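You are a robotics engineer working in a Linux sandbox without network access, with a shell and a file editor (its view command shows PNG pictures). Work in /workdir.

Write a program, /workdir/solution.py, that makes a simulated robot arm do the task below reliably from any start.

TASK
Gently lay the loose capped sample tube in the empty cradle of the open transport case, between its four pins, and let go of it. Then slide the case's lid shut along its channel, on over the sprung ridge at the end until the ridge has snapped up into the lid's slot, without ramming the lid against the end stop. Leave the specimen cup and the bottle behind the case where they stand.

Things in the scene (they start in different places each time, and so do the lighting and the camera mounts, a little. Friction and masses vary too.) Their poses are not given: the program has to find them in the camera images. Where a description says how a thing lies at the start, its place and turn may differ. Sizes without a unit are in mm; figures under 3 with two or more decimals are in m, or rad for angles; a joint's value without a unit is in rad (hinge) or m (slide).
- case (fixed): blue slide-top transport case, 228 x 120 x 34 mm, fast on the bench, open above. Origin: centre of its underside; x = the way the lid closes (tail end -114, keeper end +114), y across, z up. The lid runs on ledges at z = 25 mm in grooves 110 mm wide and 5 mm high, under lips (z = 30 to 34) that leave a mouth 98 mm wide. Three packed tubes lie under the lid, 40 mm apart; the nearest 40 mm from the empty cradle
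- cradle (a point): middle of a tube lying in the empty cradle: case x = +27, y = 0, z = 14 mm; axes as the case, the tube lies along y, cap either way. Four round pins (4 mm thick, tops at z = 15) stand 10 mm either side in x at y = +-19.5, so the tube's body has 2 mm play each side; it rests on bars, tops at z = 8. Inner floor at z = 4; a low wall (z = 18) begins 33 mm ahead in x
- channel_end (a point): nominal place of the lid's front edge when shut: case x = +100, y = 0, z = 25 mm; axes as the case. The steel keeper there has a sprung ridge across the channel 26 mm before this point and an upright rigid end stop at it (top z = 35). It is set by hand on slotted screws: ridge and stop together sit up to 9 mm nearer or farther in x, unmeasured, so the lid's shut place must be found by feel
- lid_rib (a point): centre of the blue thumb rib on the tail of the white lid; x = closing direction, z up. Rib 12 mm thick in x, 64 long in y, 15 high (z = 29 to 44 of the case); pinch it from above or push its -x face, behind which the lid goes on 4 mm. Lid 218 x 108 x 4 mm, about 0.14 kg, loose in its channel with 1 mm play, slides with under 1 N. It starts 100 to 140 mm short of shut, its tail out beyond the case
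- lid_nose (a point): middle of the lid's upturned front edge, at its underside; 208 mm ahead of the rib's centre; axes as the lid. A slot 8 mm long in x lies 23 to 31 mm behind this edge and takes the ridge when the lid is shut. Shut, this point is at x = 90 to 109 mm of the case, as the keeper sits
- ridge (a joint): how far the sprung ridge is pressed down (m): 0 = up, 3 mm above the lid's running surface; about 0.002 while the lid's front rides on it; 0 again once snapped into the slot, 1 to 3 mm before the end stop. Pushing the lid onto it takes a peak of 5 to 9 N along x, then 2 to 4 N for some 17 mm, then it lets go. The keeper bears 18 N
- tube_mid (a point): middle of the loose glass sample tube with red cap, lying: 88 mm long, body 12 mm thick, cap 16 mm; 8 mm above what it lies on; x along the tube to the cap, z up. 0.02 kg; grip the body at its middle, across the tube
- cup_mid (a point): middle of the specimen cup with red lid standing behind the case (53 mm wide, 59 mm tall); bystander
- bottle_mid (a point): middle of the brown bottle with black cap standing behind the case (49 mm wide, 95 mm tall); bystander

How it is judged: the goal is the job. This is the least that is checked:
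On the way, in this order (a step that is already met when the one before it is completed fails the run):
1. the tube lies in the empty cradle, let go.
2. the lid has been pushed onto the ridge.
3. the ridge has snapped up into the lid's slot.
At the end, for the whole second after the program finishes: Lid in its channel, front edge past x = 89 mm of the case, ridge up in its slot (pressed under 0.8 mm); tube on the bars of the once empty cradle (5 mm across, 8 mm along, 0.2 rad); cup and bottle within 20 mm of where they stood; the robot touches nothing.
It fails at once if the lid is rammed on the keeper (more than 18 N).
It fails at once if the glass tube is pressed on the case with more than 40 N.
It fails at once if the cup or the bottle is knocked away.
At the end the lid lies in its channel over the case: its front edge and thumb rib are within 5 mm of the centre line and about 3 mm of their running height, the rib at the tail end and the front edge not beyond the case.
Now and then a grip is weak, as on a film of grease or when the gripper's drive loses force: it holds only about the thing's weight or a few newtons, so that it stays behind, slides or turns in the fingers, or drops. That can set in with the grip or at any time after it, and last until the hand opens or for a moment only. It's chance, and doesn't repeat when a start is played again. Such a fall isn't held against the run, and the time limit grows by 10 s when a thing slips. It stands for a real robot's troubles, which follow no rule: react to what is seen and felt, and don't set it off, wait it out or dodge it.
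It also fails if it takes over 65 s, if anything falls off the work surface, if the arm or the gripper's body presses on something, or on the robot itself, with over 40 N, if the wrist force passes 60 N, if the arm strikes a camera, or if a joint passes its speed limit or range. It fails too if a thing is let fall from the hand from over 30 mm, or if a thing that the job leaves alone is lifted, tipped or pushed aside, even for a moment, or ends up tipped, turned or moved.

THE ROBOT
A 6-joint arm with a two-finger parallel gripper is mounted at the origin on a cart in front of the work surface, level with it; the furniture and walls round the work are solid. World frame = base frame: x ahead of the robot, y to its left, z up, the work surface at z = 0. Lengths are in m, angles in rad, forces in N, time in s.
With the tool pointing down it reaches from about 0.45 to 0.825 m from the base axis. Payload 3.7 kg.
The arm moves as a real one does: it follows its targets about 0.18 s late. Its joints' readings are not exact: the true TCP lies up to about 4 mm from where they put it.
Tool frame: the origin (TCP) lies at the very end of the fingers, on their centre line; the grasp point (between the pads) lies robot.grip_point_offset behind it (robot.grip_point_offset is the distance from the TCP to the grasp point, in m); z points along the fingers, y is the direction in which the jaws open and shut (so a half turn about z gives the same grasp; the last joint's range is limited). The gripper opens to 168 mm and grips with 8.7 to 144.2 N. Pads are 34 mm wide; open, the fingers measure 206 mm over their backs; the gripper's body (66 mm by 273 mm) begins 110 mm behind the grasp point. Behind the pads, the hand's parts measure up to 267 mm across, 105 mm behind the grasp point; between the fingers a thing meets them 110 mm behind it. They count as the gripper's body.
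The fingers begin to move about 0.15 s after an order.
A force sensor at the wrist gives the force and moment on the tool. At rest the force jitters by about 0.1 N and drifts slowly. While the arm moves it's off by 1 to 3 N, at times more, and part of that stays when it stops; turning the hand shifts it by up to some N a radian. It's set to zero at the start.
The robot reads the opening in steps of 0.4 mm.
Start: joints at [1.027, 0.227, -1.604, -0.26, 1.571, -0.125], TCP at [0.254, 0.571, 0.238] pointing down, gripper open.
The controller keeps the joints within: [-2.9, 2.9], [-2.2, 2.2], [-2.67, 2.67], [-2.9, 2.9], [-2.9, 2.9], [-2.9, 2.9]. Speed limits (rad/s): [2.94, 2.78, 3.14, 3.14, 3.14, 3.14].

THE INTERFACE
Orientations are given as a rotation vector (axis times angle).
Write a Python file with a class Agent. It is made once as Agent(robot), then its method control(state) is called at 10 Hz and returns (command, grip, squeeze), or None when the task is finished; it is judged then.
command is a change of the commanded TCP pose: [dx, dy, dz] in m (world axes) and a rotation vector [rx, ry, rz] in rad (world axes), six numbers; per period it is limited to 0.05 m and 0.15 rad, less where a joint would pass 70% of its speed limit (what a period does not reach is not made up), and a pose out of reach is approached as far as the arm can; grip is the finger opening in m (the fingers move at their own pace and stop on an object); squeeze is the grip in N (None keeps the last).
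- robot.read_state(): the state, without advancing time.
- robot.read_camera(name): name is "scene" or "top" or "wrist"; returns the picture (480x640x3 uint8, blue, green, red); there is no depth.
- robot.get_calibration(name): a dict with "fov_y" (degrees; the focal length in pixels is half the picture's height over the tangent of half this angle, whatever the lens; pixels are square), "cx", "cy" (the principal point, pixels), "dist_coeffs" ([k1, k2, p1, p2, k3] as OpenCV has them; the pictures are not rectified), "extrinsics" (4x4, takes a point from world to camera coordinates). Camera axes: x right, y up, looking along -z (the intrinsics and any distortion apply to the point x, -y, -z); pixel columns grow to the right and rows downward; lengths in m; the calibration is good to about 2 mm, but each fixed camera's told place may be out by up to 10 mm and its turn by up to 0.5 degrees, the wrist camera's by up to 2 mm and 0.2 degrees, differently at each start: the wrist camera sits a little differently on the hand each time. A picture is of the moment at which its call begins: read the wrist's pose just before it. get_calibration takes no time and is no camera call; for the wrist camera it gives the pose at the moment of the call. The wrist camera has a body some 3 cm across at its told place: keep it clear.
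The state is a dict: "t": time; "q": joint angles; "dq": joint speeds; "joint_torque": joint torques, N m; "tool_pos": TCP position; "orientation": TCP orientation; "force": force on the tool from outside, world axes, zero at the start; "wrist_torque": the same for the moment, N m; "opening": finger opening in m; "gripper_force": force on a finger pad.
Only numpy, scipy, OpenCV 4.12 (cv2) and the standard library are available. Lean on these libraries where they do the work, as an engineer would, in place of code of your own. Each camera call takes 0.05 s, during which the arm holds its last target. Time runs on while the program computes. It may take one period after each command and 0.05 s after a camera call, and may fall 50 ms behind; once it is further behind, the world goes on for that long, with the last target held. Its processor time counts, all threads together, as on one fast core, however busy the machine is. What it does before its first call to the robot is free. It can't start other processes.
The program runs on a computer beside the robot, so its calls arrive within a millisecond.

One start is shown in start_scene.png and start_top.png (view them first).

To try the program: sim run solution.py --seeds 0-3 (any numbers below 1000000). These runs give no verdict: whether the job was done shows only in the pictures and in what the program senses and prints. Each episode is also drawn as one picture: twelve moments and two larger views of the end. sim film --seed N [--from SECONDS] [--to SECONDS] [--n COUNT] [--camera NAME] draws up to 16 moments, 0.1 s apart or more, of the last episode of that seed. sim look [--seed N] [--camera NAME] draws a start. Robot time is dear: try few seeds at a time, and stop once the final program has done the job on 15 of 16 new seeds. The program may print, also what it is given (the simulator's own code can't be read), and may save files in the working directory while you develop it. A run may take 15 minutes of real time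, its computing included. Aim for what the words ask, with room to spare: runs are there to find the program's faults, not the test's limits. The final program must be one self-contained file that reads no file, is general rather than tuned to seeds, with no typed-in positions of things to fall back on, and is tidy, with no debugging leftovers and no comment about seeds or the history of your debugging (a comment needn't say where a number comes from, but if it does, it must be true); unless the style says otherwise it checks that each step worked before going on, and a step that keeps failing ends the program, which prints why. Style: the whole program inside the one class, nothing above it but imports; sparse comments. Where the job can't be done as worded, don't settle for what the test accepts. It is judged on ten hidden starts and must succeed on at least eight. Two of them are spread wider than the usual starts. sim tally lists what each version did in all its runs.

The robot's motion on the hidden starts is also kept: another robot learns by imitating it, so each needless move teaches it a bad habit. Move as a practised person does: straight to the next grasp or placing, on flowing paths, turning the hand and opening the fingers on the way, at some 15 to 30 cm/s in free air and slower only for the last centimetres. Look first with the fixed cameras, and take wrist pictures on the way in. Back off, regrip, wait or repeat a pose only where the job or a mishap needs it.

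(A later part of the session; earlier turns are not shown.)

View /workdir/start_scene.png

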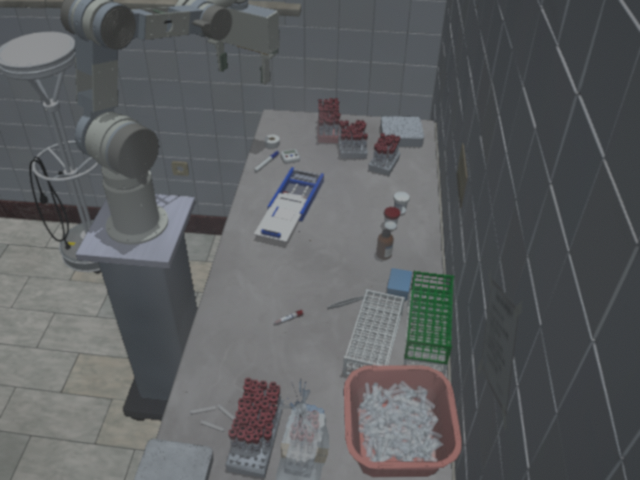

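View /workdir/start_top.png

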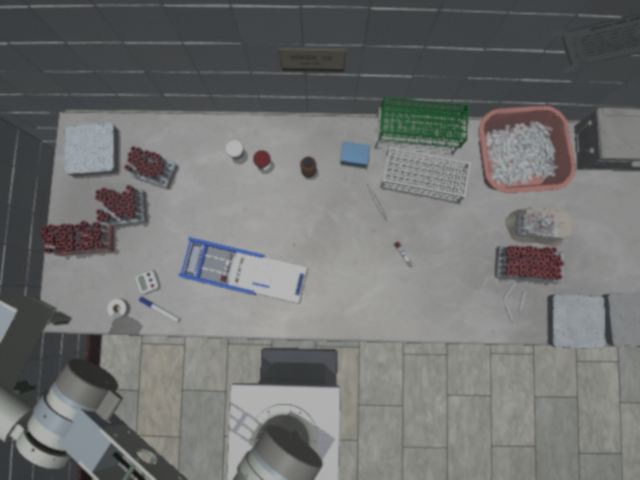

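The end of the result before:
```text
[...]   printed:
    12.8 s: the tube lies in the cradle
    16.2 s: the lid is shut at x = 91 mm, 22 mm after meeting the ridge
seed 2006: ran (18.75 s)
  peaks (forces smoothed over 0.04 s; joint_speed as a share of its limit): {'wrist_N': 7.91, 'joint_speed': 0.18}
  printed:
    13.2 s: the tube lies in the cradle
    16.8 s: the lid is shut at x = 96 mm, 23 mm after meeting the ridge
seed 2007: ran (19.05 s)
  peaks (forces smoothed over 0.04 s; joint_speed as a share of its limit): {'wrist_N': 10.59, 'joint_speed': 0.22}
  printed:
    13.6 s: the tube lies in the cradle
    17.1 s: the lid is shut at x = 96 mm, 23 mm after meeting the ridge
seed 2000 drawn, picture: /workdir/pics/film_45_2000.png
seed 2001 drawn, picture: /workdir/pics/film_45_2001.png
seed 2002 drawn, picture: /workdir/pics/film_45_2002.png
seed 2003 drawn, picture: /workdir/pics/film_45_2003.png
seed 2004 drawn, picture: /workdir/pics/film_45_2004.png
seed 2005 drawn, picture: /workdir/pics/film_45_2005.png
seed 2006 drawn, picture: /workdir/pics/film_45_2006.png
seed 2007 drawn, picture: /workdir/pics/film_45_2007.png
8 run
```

```bash
cd /workdir && cat ends.py && python3 ends.py 2000 2001 2002 2003 2004 2005 2006 2007; sim run solution.py --seeds 2008-2011
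```

```bash
cd /workdir && cat solution.py
```

```text
import cv2,numpy as np,sys,glob,os
T=[]
for s in sys.argv[1:]:
    im=cv2.imread(max(glob.glob(f'pics/film_*_{s}.png'),key=os.path.getmtime)); t=np.hstack([im[800:1030,:520],im[780:1010,720:1120]]); cv2.putText(t,s,(5,20),0,.7,(0,255,255),2); T.append(t)
T+=[T[0]*0]*(len(T)%2)
cv2.imwrite('m.png',np.vstack([np.hstack(T[i:i+2]) for i in range(0,len(T),2)]))
seed 2008: ran (23.95 s)
  peaks (forces smoothed over 0.04 s; joint_speed as a share of its limit): {'wrist_N': 10.86, 'joint_speed': 0.22}
  printed:
    6.5 s: drawing the tube clear by its free end
    18.4 s: the tube lies in the cradle
    21.9 s: the lid is shut at x = 96 mm, 23 mm after meeting the ridge
seed 2009: ran (19.15 s)
  peaks (forces smoothed over 0.04 s; joint_speed as a share of its limit): {'wrist_N': 8.28, 'joint_speed': 0.21}
  printed:
    13.8 s: the tube lies in the cradle
    17.1 s: the lid is shut at x = 97 mm, 22 mm after meeting the ridge
seed 2010: ran (18.85 s)
  peaks (forces smoothed over 0.04 s; joint_speed as a share of its limit): {'wrist_N': 10.77, 'joint_speed': 0.27}
  printed:
    12.8 s: the tube lies in the cradle
    16.9 s: the lid is shut at x = 106 mm, 23 mm after meeting the ridge
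seed 2011: ran (20.75 s)
  peaks (forces smoothed over 0.04 s; joint_speed as a share of its limit): {'wrist_N': 7.55, 'joint_speed': 0.34}
  printed:
    14.8 s: the tube lies in the cradle
    18.8 s: the lid is shut at x = 103 mm, 23 mm after meeting the ridge
seed 2008 drawn, picture: /workdir/pics/film_49_2008.png
seed 2009 drawn, picture: /workdir/pics/film_49_2009.png
seed 2010 drawn, picture: /workdir/pics/film_49_2010.png
seed 2011 drawn, picture: /workdir/pics/film_49_2011.png
4 run
```

```text
from types import SimpleNamespace

import cv2
import numpy as np
from scipy.interpolate import BSpline
from scipy.ndimage import gaussian_filter1d
from scipy.optimize import least_squares
from scipy.spatial.transform import Rotation


class Agent:
    """Lays the loose tube in the case's empty cradle, then slides the lid shut by feel.

    Lengths are in mm. A pose is an array [x, y, z, yaw]; the hand always points down.
    The steps of the job are generators that yield one command per period.
    """

    PERIOD = 0.1
    CRUISE, CREEP, ACCELERATION, TURN_RATE = 280.0, 6.0, 500.0, 1.3
    EASING = 2.8  # approach speed per mm still to go
    SQUEEZE = 15.0
    BENCH = -1.7  # the arm's height reading with the fingertips on the bench
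    CARRY_HEIGHT = 110.0  # clears the bottle
    FINGER, FINGER_HALF_WIDTH = 19.0, 17.0
    WIDE, NARROW = 40.0, 24.0  # openings
    CRADLE = np.array([27.0, 0.0, 14.0])
    CAP_OFFSET = 35.3  # tube's middle to its cap's centre
    AXIS_HEIGHT = 7.5  # tube's axis over what it lies on
    HOLD_HEIGHT = 5.0  # tube's axis over the fingertips
    LID_TOP, PUSH_HEIGHT = 29.0, 35.0
    RIB_TO_NOSE, RIB_TO_TAIL, RIB_HALF = 208.0, 10.0, 6.0
    FREE_RUN = 58.0  # up to this x the lid's nose is short of the ridge, however the keeper is set
    UP = np.array([0.0, 0.0, 1.0, 0.0])

    def __init__(self, robot):
        cv2.setNumThreads(1)
        self.robot = robot
        self.mount_error = np.zeros(3)
        self.opening = 168.0
        self.target, self.stride = None, np.zeros(4)
        self.case = self.tube = None
        self.rib = None  # the rib's x in the case
        self.handled = False  # once it is, the tube may lie on the case
        self.steps = self.job()

    def control(self, state):
        self.time = state["t"]
        self.lift = state["force"][2]
        self.pad_force = state["gripper_force"]
        self.gap = 1000 * state["opening"]
        self.hand = self.hand_pose(state)
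        if self.target is None:
            self.target = self.hand.copy()
        try:
            return next(self.steps, None)
        except RuntimeError as reason:
            self.report(f"stopped, {reason}")
            return None

    def report(self, text):
        print(f"{self.time:.1f} s: {text}")

    # The job

    def job(self):
        self.survey()
        for _ in range(6):
            if self.tube_covered() and self.rib + self.RIB_TO_NOSE < self.FREE_RUN - 8:
                yield from self.uncover()
            elif self.tube is None:
                raise RuntimeError("the loose tube is not in sight")
            elif self.grip_offset() is None:
                raise RuntimeError("there is no room for the fingers beside the tube")
            else:
                seen_in_cradle = self.tube_in_cradle()
                if seen_in_cradle or ((yield from self.pick()) and (yield from self.place())):
                    if (yield from self.reach_for_lid(seen_in_cradle)):
                        yield from self.shut_lid()
                        return
            yield from self.search()
        raise RuntimeError("the tube could not be laid in the cradle")

    def survey(self):
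        view = self.look("top")
        if not (self.find_case(view) and self.find_rib(view)):
            raise RuntimeError("the case and its lid are not in sight")
        if not self.find_tube(view):
            view = self.look("scene")
            self.register(view)
            self.find_tube(view)
        self.calibrate_wrist()

    def approach(self, goal, observe, **ending):
        """Comes down on goal() from above, with a look at the case in passing and at the goal on the way in."""
        def watch(left):
            if self.due(case_marks, self.to_local(self.case, self.hand[:3])[0]) and self.fit_case(self.look("wrist")):
                case_marks.clear()
            if self.due(goal_marks, left):
                observe()
            if left < 450:
                self.opening = self.WIDE

        distance = np.linalg.norm((goal() - self.target)[:2])
        case_marks, goal_marks = [70, 10, -50] if distance > 400 else [], [260, 150, 85]
        via = [self.above(goal(), np.clip(self.target[2], goal()[2] + 70, 150)), goal() + self.UP]
        if distance > 60 and self.target[2] < self.CARRY_HEIGHT:
            via[:1] = [self.above(pose, self.CARRY_HEIGHT) for pose in (self.target, goal())]
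        elif distance > 400:
            # Swing round the arm's base, some 520 mm out, rather than cut across it.
            bow = (self.target + via[0]) / 2
            bow[:2] *= max(1, 2 * 520 / np.hypot(*bow[:2]) - 1)
            via.insert(0, bow)
        yield from self.travel(via, goal, watch, **ending)

    def uncover(self):
        """Slides the lid on, short of the ridge, off a tube that lies under its overhanging tail."""
        def observe():
            view = self.look("wrist")
            self.fit_case(view)
            self.find_rib(view)

        self.report("the tube is not clear of the lid's tail")
        yield from self.approach(self.at_rib, observe, short=3)
        rib = self.FREE_RUN - self.RIB_TO_NOSE
        end = self.case_goal(rib + self.WIDE / 2 - self.RIB_HALF, 0, self.PUSH_HEIGHT)
        if not (yield from self.travel([], lambda: end, lambda _: self.pad_force > 3, top_speed=120)):
            yield self.command(self.hand)
            raise RuntimeError("the lid does not slide freely")
        self.rib = rib
        yield from self.travel([end - self.along_case(10)], lambda: self.above(end - self.along_case(30), 80))

    def pick(self):
        yaws = self.tube[3] + np.pi * np.arange(-3, 3)
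        yaws = yaws[np.abs(yaws - np.arctan2(self.tube[1], self.tube[0])) < 2.2]
        yaw = min(yaws, key=lambda y: abs(y - self.target[3]) + abs(y - self.case_goal(*self.CRADLE)[3]))
        marks, seen, offset = [55], False, 0

        def grasp():
            return np.append(self.grip_pose(offset)[:3], yaw + self.wrap(self.tube[3] - yaw, np.pi))

        def observe():
            nonlocal seen
            view = self.look("wrist")
            self.find_rib(view)
            seen |= self.track_tube(view)

        def last_look(height):
            if self.due(marks, height):
                observe()
            return not seen and not marks

        yield from self.approach(grasp, observe, short=60, end_speed=self.CREEP)
        if self.handled or self.blocked(grasp(), self.WIDE + 6):
            # There may be little room: take a sharp picture from just above and go in with the fingers close.
            yield from self.travel([], lambda: grasp() + 42 * self.UP, end_speed=60)
            yield from self.hold(2)
            observe()
            self.opening, marks, offset = self.NARROW, [], self.grip_offset()
            if not seen or offset is None:
                self.report("no clear way to the tube")
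                return False
            yield from self.travel([], lambda: grasp() + 42 * self.UP, short=2)
        # On the case the fingers may meet its rim or pins, so there they creep from the rim's height.
        height = grasp()[2] - self.case[2]
        ending = yield from self.lower(grasp, last_look, slow=35 - height if height > 7 else 1)
        if ending == "watch" or self.hand[2] - grasp()[2] > 10:
            self.report("no way down to the tube")
            return False
        if ending != "reached":
            yield self.command(self.target + 0.5 * self.UP)

        self.opening = 0
        for _ in range(10):
            yield self.command(self.target)
            if self.gap < 7 or (self.gap < 18 and self.pad_force > 0.6 * self.SQUEEZE):
                break
        if offset:
            self.report("drawing the tube clear by its free end")
            clear = self.target + 0.5 * self.UP + self.grip_pose(offset + 20 * np.sign(offset)) - self.grip_pose(0)
            yield from self.travel([], lambda: clear, top_speed=80)
            yield from self.let_go(self.NARROW)
            return False
        self.handled = True
        if not 9 < self.gap < 14:
            self.report("missed the tube")
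            return False
        under_lid = self.lid_overlap(grasp(), 44, 8)
        if under_lid:
            raised = self.target + 4 * self.UP
            yield from self.travel([raised], lambda: raised - self.along_case(under_lid), top_speed=100)
        return True

    def let_go(self, opening):
        self.opening = opening
        yield from self.hold(3)

    def place(self):
        cap_side = np.sign(np.cos(self.tube[3] - self.target[3]))
        origin, marks, doubts, located, aside, ending = self.target.copy(), [], 0, False, 0.0, "watch"

        def seat():
            # If the lid's nose is close, come down ahead of it and slant back underneath.
            crowding = np.clip(self.rib + self.RIB_TO_NOSE + 6, 0, 9)
            ahead = crowding * np.clip((self.target[2] - self.case[2] - 19) / 6, 0, 1)
            return self.case_goal(self.CRADLE[0] + ahead, aside, self.CRADLE[2] - self.HOLD_HEIGHT)

        def watch(left):
            nonlocal doubts, located
            if self.gap > 8 and (self.due(marks, left) or doubts):
                view = self.look("wrist")
                # Pictures taken in flight are too smeared to give the height.
                if self.fit_case(view, free_height=left < 52):
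                    located = True
                    self.find_rib(view)
                doubts = doubts + 1 if abs(self.held_offset(view, cap_side)) > 4.2 else 0
            return self.gap < 8 or doubts > 1

        if self.rib + self.RIB_TO_NOSE > 3:
            yield from self.reopen_lid(watch)
        marks[:] = 200, 110
        via = [self.target + self.UP, self.above(self.target, self.CARRY_HEIGHT),
               self.above(seat(), self.CARRY_HEIGHT), seat() + 10 * self.UP]
        if (yield from self.travel(via, lambda: seat() + 6 * self.UP, watch, short=45, end_speed=self.CREEP)):
            if not located:
                yield from self.hold(4)
                if not self.fit_case(self.look("wrist"), free_height=True):
                    raise RuntimeError("the wrist camera cannot make out the case")
                yield from self.travel([], lambda: self.above(seat(), self.target[2]))
            marks[:] = 50, 24
            for retry in (1.5, -1.5, None):
                ending = yield from self.lower(seat, watch, slow=6, beyond=3, limit=1.5)
                if ending != "fingers" or not 2.5 < self.hand[2] - seat()[2] < 9 or retry is None:
                    break
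                self.report("a pad met a pin")
                aside = retry
                yield self.command(self.target + 1.5 * self.UP)
                yield self.command(self.above(seat(), self.target[2]))
                yield from self.hold(3)
        if ending == "watch" or self.hand[2] - seat()[2] > 9:
            yield from self.hold(3)
            if self.gap < 8:
                self.report("the tube slipped out")
            else:
                self.report("the tube is not right in the fingers")
                yield from self.put_back(origin)
            return False
        yield from self.let_go(16)
        self.tube = np.append(self.to_world(self.case, self.CRADLE), self.target[3] + np.pi * (cap_side < 0))
        return True

    def reopen_lid(self, watch):
        """Pushes the rib back with a finger's back, until the fingers have room at the cradle."""
        reach, rib = self.RIB_HALF + self.gap / 2 + self.FINGER, -10 - self.RIB_TO_NOSE
        start = self.case_goal(self.rib + reach + 8, 0, self.LID_TOP + 10)
        end = self.case_goal(rib + reach, 0, self.LID_TOP + 10)
        via = [self.target + self.UP, self.above(self.target, 90), self.above(start, 90), start + self.UP]
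        if (yield from self.travel(via, lambda: start, watch)):
            if (yield from self.travel([], lambda: end, watch, top_speed=80)):
                self.rib = rib
                yield from self.hold(1)

    def put_back(self, origin):
        """Lays a tube that has moved in the fingers down where it was picked up."""
        def lost(_):
            return self.gap < 8

        via = [self.above(self.target, self.CARRY_HEIGHT), self.above(origin, self.CARRY_HEIGHT), origin + self.UP]
        if (yield from self.travel(via, lambda: origin, lost, short=45, end_speed=self.CREEP)):
            yield from self.lower(lambda: origin, lost, slow=4, limit=12)
            yield from self.let_go(self.NARROW)

    def search(self):
        """Finds the tube again once it lies still, from wider viewpoints if it must."""
        def open_when_clear(_):
            if self.hand[2] - self.case[2] > 36:
                self.opening = 80

        yield from self.hold(1)
        for viewpoint in (self.above(self.target, max(self.target[2], 70)), self.above(self.target, 220),
                          self.case_goal(-60, 0, 220), self.case_goal(250, 0, 220)):
            yield from self.travel([], lambda: viewpoint, open_when_clear)
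            self.opening = 80
            yield from self.hold(3)
            for name in ("wrist", "top", "scene"):
                earlier = np.full(3, np.inf)
                for _ in range(12):
                    view = self.look(name)
                    if name == "wrist":
                        self.fit_case(view)
                        self.find_rib(view)
                    else:
                        self.register(view)
                    if not self.find_tube(view):
                        break
                    if np.linalg.norm(self.tube[:3] - earlier) < (1.5 if name == "wrist" else 5):
                        return
                    earlier = self.tube[:3]
                    yield from self.hold(2)
        self.tube = None

    def reach_for_lid(self, seen):
        """Moves over the rib, checking on the way that the tube has stayed in the cradle."""
        marks = [-35, -65, -95, -125]

        def watch(_):
            nonlocal seen
            x, _, z = self.to_local(self.case, self.hand[:3])
            if z > 30:
                self.opening = self.WIDE
            if self.due(marks, x):
                view = self.look("wrist")
                self.register(view)
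                self.find_rib(view)
                seen = seen or self.track_tube(view)
                if seen:
                    del marks[:-1]
            return not self.tube_in_cradle()

        via = [self.target + self.UP, self.above(self.target, max(self.target[2], 72)), self.at_rib() + 40 * self.UP]
        arrived = yield from self.travel(via, self.at_rib, watch, short=25)
        self.report("the tube lies in the cradle" if arrived and seen else "the tube is not seen in the cradle")
        return arrived and seen

    def shut_lid(self):
        for _ in range(3):
            shut = False
            if (yield from self.travel([], self.at_rib, lambda _: self.pad_force > 3, short=3)):
                shut = yield from self.push_lid()
< truncated lines 329-542 >
...-121)))[1]):] = 1

    @staticmethod
    def on_tool(view, points):
        return np.asarray(points, float) @ view.tool_axes.T + view.hand[:3]

    @staticmethod
    def project(view, points):
        local = (np.reshape(points, (-1, 3)) - view.centre) @ view.axes
        pixels = cv2.projectPoints(local, np.zeros(3), np.zeros(3), view.matrix, view.distortion)[0]
        pixels[np.hypot(local[:, 0], local[:, 1]) > 1.3 * local[:, 2]] *= 100  # beyond where the lens model holds
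        return pixels.reshape(np.shape(points)[:-1] + (2,))

    @staticmethod
    def at_height(view, pixels, z):
        flat = cv2.undistortPoints(np.array(pixels, float).reshape(-1, 1, 2), view.matrix, view.distortion)
        rays = cv2.convertPointsToHomogeneous(flat)[:, 0] @ view.axes.T
        return view.centre + rays * (z - view.centre[2]) / rays[:, 2:]

    @staticmethod
    def sample(image, pixels, border=0):
        return cv2.remap(image, np.float32(pixels), None, cv2.INTER_LINEAR, borderValue=border)

    def visible(self, view, pixels):
        return self.sample(view.hidden, pixels, border=1) == 0

    @staticmethod
    def blobs(mask, least):
        count, labels, stats, _ = cv2.connectedComponentsWithStats(np.uint8(mask))
        for label in range(1, count):
            x, y, width, height, area = stats[label]
            if area >= least:
                yield np.argwhere(labels[y:y + height, x:x + width] == label)[:, ::-1] + (x, y)

    @staticmethod
    def blueness(view):
        """Blue over red, as a difference and as a ratio that shadows leave alone."""
        blue, _, red = cv2.split(view.image)
        red = red * np.median(blue[::8, ::8] / (red[::8, ::8] + 1))
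        return blue - red, 200 * (blue - red) / (blue + red + 20)

    def fit_edges(self, view, edges, place, start, stages, spread):
        """Fits the parameters of place(parameters, points) so that model edges meet the picture's edges.

        An edge is (from, to, outward direction, samples); a stage is (image, search range in pixels, least
        step). A parameter with a spread of 0 is held. Returns the parameters and each edge's agreeing samples.
        """
        owner = np.concatenate([[i] * edge[3] for i, edge in enumerate(edges)])
        points = np.concatenate([np.linspace(a, b, n + 2)[1:-1] for a, b, _, n in edges])
        along = np.array([np.subtract(b, a) / 100 for a, b, _, _ in edges])[owner]
        outward = np.array([edge[2] for edge in edges], float)[owner]
        fit, moved, rows = np.array(start, float), np.zeros(len(start)), np.arange(len(points))
        for image, reach, least in stages:
            pixels, ahead, outside = self.project(view, [place(fit, points + step) for step in (0, along, outward)])
            normal = (ahead - pixels)[:, ::-1] * (1, -1)
            normal *= (np.sign(np.sum(normal * (outside - pixels), 1)) / np.linalg.norm(normal, axis=1))[:, None]
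            offsets = np.arange(-reach - 1, reach + 1.1, 0.5)
            scan = pixels[:, None] + normal[:, None] * offsets[:, None]
            fall = -2 * gaussian_filter1d(self.sample(image, scan), 1.2, axis=1, order=1)
            peak = fall[:, 1:-1].argmax(1) + 1
            before, top, after = (fall[rows, peak + k] for k in (-1, 0, 1))
            bend = np.minimum(before - 2 * top + after, -1e-6)
            shift = offsets[peak] + 0.25 * np.clip((before - after) / bend, -2, 2)
            found = (top > least) & self.visible(view, scan[:, [0, -1]]).all(1)
            varied = self.project(view, [place(fit + step, points) for step in np.diag(spread) / 100])
            slope = 100 * np.sum((varied - pixels) * normal, 2).T[found]
            jacobian = np.vstack([slope, 0.2 * np.eye(len(fit))])
            wanted = np.concatenate([shift[found], -0.2 * moved])
            result = least_squares(lambda d: jacobian @ d - wanted, np.zeros(len(fit)), lambda d: jacobian.copy(),
                                   loss="soft_l1", f_scale=reach / 8, max_nfev=15)
            moved += result.x
            fit = start + moved * spread
        agrees = np.abs(result.fun[:len(slope)]) < 1
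        return fit, np.bincount(owner[found][agrees], minlength=len(edges))

    def calibrate_wrist(self):
        """Finds how far the wrist camera is from its told place, from the outline of the grooved pads."""
        view = self.look("wrist")
        view.hidden[:] = 0
        outline = np.array([(15.8, 8.5, -2), (15.8, 0, -2), (11.7, 0, -2), (0, 6, -2),
                            (-11.7, 0, -2), (-15.8, 0, -2), (-15.8, 0, -52)]) + (0, view.gap / 2, 0)
        outward = np.array([(1, 0, 0)] + [(0, -1, 0)] * 4 + [(-1, 0, 0)])
        edges = [(a * mirror, b * mirror, out * mirror, n) for mirror in ((1, 1, 1), (1, -1, 1))
                 for a, b, out, n in zip(outline, outline[1:], outward, (10, 4, 10, 10, 4, 20))]
        darkness = -view.image.mean(2)
        error, agree = self.fit_edges(view, edges, lambda shift, points: self.on_tool(view, points + shift),
                                      np.zeros(3), [(darkness, reach, 4) for reach in (7, 3, 2)], np.full(3, 2.0))
        if agree.sum() > 50 and np.abs(error).max() < 5:
            self.mount_error = error
        else:
            self.report("the pads are not plain to see, so the wrist camera's told place is used")

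    # Finding the case and its lid

    @staticmethod
    def case_edges(eye):
        """Outline of the walls and the two rails as seen from eye, in case coordinates."""
        wall = 18 if eye[0] > 60 else 4
        edges = [((60, -40, wall), (60, 40, wall), (-1, 0, 0), 24)]
        if eye[0] > 114:
            edges.append(((114, -56, 0), (114, 56, 0), (1, 0, 0), 24))
        for side in (1, -1):
            y, z = (60, 0) if side * eye[1] > 60 else (59.8, 33.5)
            edges.append(((-110, side * y, z), (110, side * y, z), (0, side, 0), 30))
            if side * eye[1] > 49:
                edges.append(((-110, side * 49.3, 33.8), (110, side * 49.3, 33.8), (0, -side, 0), 30))
            else:
                edges.append(((5, side * 50, 4), (55, side * 50, 4), (0, -side, 0), 8))
            for end in (1, -1):
                if end * eye[0] < 114:
                    edges.append(((end * 113.8, side * 49, 33.8), (end * 113.8, side * 58, 33.8), (end, 0, 0), 6))
        return edges

    def align_case(self, view, blue):
        """Slides a plan of the rails over the picture; where walls may or may not show counts for nothing."""
        x, y = np.mgrid[-165:166:3, -105:106:3]
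        pixels = self.project(view, self.to_world(self.case, np.dstack([x, y, np.full(x.shape, 32)])))
        share = self.sample(blue, pixels) / blue.max(initial=1)
        picture = np.dstack([share, 1 - share]) * self.visible(view, pixels)[..., None]
        eye = self.to_local(self.case, view.centre)
        inside = (-114 <= x) & (x <= 114 + max(0, eye[0] - 114) * 32 / eye[2]) & (np.abs(y) <= 60)
        rails, walls = inside & (np.abs(y) > 49), inside & ((x > 36) | (np.abs(y) > 36))
        plan = np.dstack([np.select([rails, walls], [1, 0], -0.5), -0.7 * rails])
        match = cv2.matchTemplate(np.float32(picture), np.float32(plan[12:-12, 12:-12]), cv2.TM_CCORR)
        shift = 3 * (np.array(cv2.minMaxLoc(match)[3][::-1]) - 12)
        return np.append(self.to_world(self.case, (*shift, 0)), self.case[3])

    def fit_case(self, view, free_height=False):
        difference, ratio = self.blueness(view)
        blue = (ratio - 15).clip(0, 35)
        rough = self.align_case(view, blue)
        edges = self.case_edges(self.to_local(rough, view.centre))
        stages = [(blue, reach, 3) for reach in ((10, 5, 3) if view.name == "wrist" else (3,))] + [(difference, 2, 5)]
        case, agree = self.fit_edges(view, edges, self.to_world, rough, stages, np.array([5, 5, 2 * free_height, 0.03]))
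        crosswise = [edge[2][0] != 0 for edge in edges]
        if agree[crosswise].sum() < 8 or agree.sum() < 55 or abs(case[2]) > 6:
            return False
        self.case = case
        return True

    def register(self, view):
        """Shifts a view, if the case can be made out in it, so that the case appears at its known place."""
        known = self.case
        self.fit_case(view)
        view.centre += self.to_world(known, self.CRADLE) - self.to_world(self.case, self.CRADLE)
        self.case = known

    def find_case(self, view):
        difference, ratio = self.blueness(view)
        best = 60
        for pixels in self.blobs((ratio > 22) & (difference > 20), 150):
            points = self.at_height(view, pixels, 28)
            centre, size, angle = cv2.minAreaRect(np.float32(points[:, :2]))
            misfit = abs(max(size) - 228) + abs(min(size) - 120)
            if misfit < best:
                best = misfit
                self.case = np.array([*centre, self.BENCH, np.radians(angle + 90 * (size[1] > size[0]))])
                x, y, _ = self.to_local(self.case, points).T
                if np.sum(np.sign(x[np.abs(y) < 25])) < 0:  # the low wall marks the keeper end
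                    self.case[3] += np.pi
        if self.case is None:
            return False
        self.fit_case(view)
        return True

    def find_rib(self, view):
        """Finds the rib as the bluest band across the lid's centre line."""
        x, y = np.mgrid[-300:-80, -20:21:4]
        pixels = self.project(view, self.to_world(self.case, np.dstack([x, y, np.full(x.shape, 37)])))
        seen = self.visible(view, pixels)
        profile = np.sum(self.sample(self.blueness(view)[1], pixels) * seen, 1) / np.maximum(seen.sum(1), 1)
        peak = gaussian_filter1d(profile, 5).argmax()
        if not 14 <= peak < len(x) - 14:
            return False
        near = slice(peak - 14, peak + 15)
        weight = profile[near] - profile[near].min()
        if weight.max() < 15 or seen[near].sum(1).min() < 4 or max(weight[0], weight[-1]) > weight.max() / 2:
            return False
        self.rib = np.average(x[near, 0], weights=weight)
        return True

    # Finding the tube

    def red_outlines(self, view):
        blue, green, red = cv2.split(view.image)
        rest = np.maximum(blue, green)
        redness = (red - rest) / (red + rest + 20)
        for pixels in self.blobs(redness > np.median(redness[::8, ::8]) + 0.09, 6):
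            yield cv2.convexHull(np.float32(pixels))

    def caps(self, view):
        """Pixels of the red spots of a cap's size and shape within reach, other than the packed tubes' caps."""
        for outline in self.red_outlines(view):
            moments, sides = cv2.moments(outline), np.add(cv2.minAreaRect(outline)[1], 1)
            if moments["m00"] == 0 or sides.max() > 2 * sides.min():
                continue
            pixel = np.array([moments["m10"], moments["m01"]]) / moments["m00"]
            point = self.at_height(view, pixel, self.case[2] + self.CRADLE[2])[0]
            ray = point - view.centre
            pixel_area = (ray @ view.axes[:, 2]) ** 3 / np.linalg.norm(ray) / view.focal ** 2
            area = (moments["m00"] + cv2.arcLength(outline, True) / 2) * pixel_area
            x, y, _ = self.to_local(self.case, point)
            if view.name == "wrist":
                packed = -100 < x < 0 and abs(self.wrap(x - self.CRADLE[0], 40)) < 7 and abs(abs(y) - 35) < 7
                whole = 190 < area < 520 and self.visible(view, outline).all()
            else:
                packed = abs(x) < 114 and abs(y) < 75
                whole = 110 < area < 520
            if whole and not packed and point[0] > 270 and np.hypot(*point[:2]) < 850:
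                yield pixel

    def tube_heading(self, view, cap):
        """Direction from the tube's middle to its cap, how plainly a body shows that way, and the share in view."""
        corners = np.array([(-1, -1, 0), (1, -1, 0), (1, 1, 0), (-1, 1, 0)]) * 50.0
        warp = cv2.getPerspectiveTransform(np.float32(corners[:, :2]), np.float32(self.project(view, cap + corners)))
        angles = np.radians(np.arange(360))
        back, across = np.meshgrid(np.arange(13, 64, 2.5), (-9, -6, -3.5, 0, 3.5, 6, 9), indexing="ij")
        flat = (1j * across - back) * np.exp(1j * angles)[:, None, None]
        pixels = cv2.perspectiveTransform(np.stack([flat.real, flat.imag], -1).reshape(360, -1, 2), warp)
        shade = np.log(self.sample(view.image.mean(2), pixels) + 20).reshape(flat.shape)
        sides = np.abs(shade[..., [2, 4]] - shade[..., [0, 6]]).min(2)
        label = shade[..., 3] - shade[..., [1, 5]].max(2)
        seen = self.visible(view, pixels).reshape(flat.shape).all(2)
        score = np.sum((sides.clip(0, 0.2) + label.clip(0, 0.2)) * seen, 1) / np.maximum(seen.sum(1), 14)
        score = gaussian_filter1d(score, 2, mode="wrap")
        best = score.argmax()
        return angles[best], score[best] - np.percentile(score, 80), seen[best].mean()

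    def tube_pose(self, view, pixel, heading):
        """Pose of the tube whose cap is at pixel, at the height of what it must be lying on."""
        def at(z):
            cap = self.at_height(view, pixel, self.case[2] + z)[0]
            return np.append(cap - self.axes(heading)[:, 0] * self.CAP_OFFSET, heading)

        on_lid = at(self.LID_TOP + self.AXIS_HEIGHT)
        x, y, _ = self.to_local(self.case, on_lid[:3])
        if not (self.handled and abs(y) < 58 and self.rib - self.RIB_TO_TAIL < x < 114):
            return at(self.AXIS_HEIGHT)
        if self.rib + self.RIB_TO_NOSE < x < 60:
            return at(self.CRADLE[2] if self.askew(heading) < 0.2 else 21)  # on the bars, or across the pins
        return on_lid

    def find_tube(self, view):
        found, best = False, 0.025
        for pixel in self.caps(view):
            heading, clarity, _ = self.tube_heading(view, self.at_height(view, pixel, self.CRADLE[2])[0])
            if clarity > best:
                found, best, self.tube = True, clarity, self.tube_pose(view, pixel, heading)
        return found

    def track_tube(self, view):
        expected = self.to_world(self.tube, (self.CAP_OFFSET, 0, 0))
        for pixel in self.caps(view):
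            cap = self.at_height(view, pixel, expected[2])[0]
            if np.linalg.norm(cap - expected) < 50:
                heading, clarity, seen = self.tube_heading(view, cap)
                self.tube = self.tube_pose(view, pixel, heading if clarity > 0.06 and seen > 0.6 else self.tube[3])
                return True
        return False

    def held_offset(self, view, cap_side):
        """How far the held tube has moved along the pads; infinite if its cap is not about where it was."""
        for outline in self.red_outlines(view):
            x, y, _ = self.to_local(view.hand, self.at_height(view, outline, view.hand[2] + self.HOLD_HEIGHT)).T
            offset = (x.max() + x.min()) / 2 - cap_side * self.CAP_OFFSET
            if abs(offset) < 14 and abs(y.max() + y.min()) < 14 and np.ptp(x) > 16:
                return offset
        return np.inf
```

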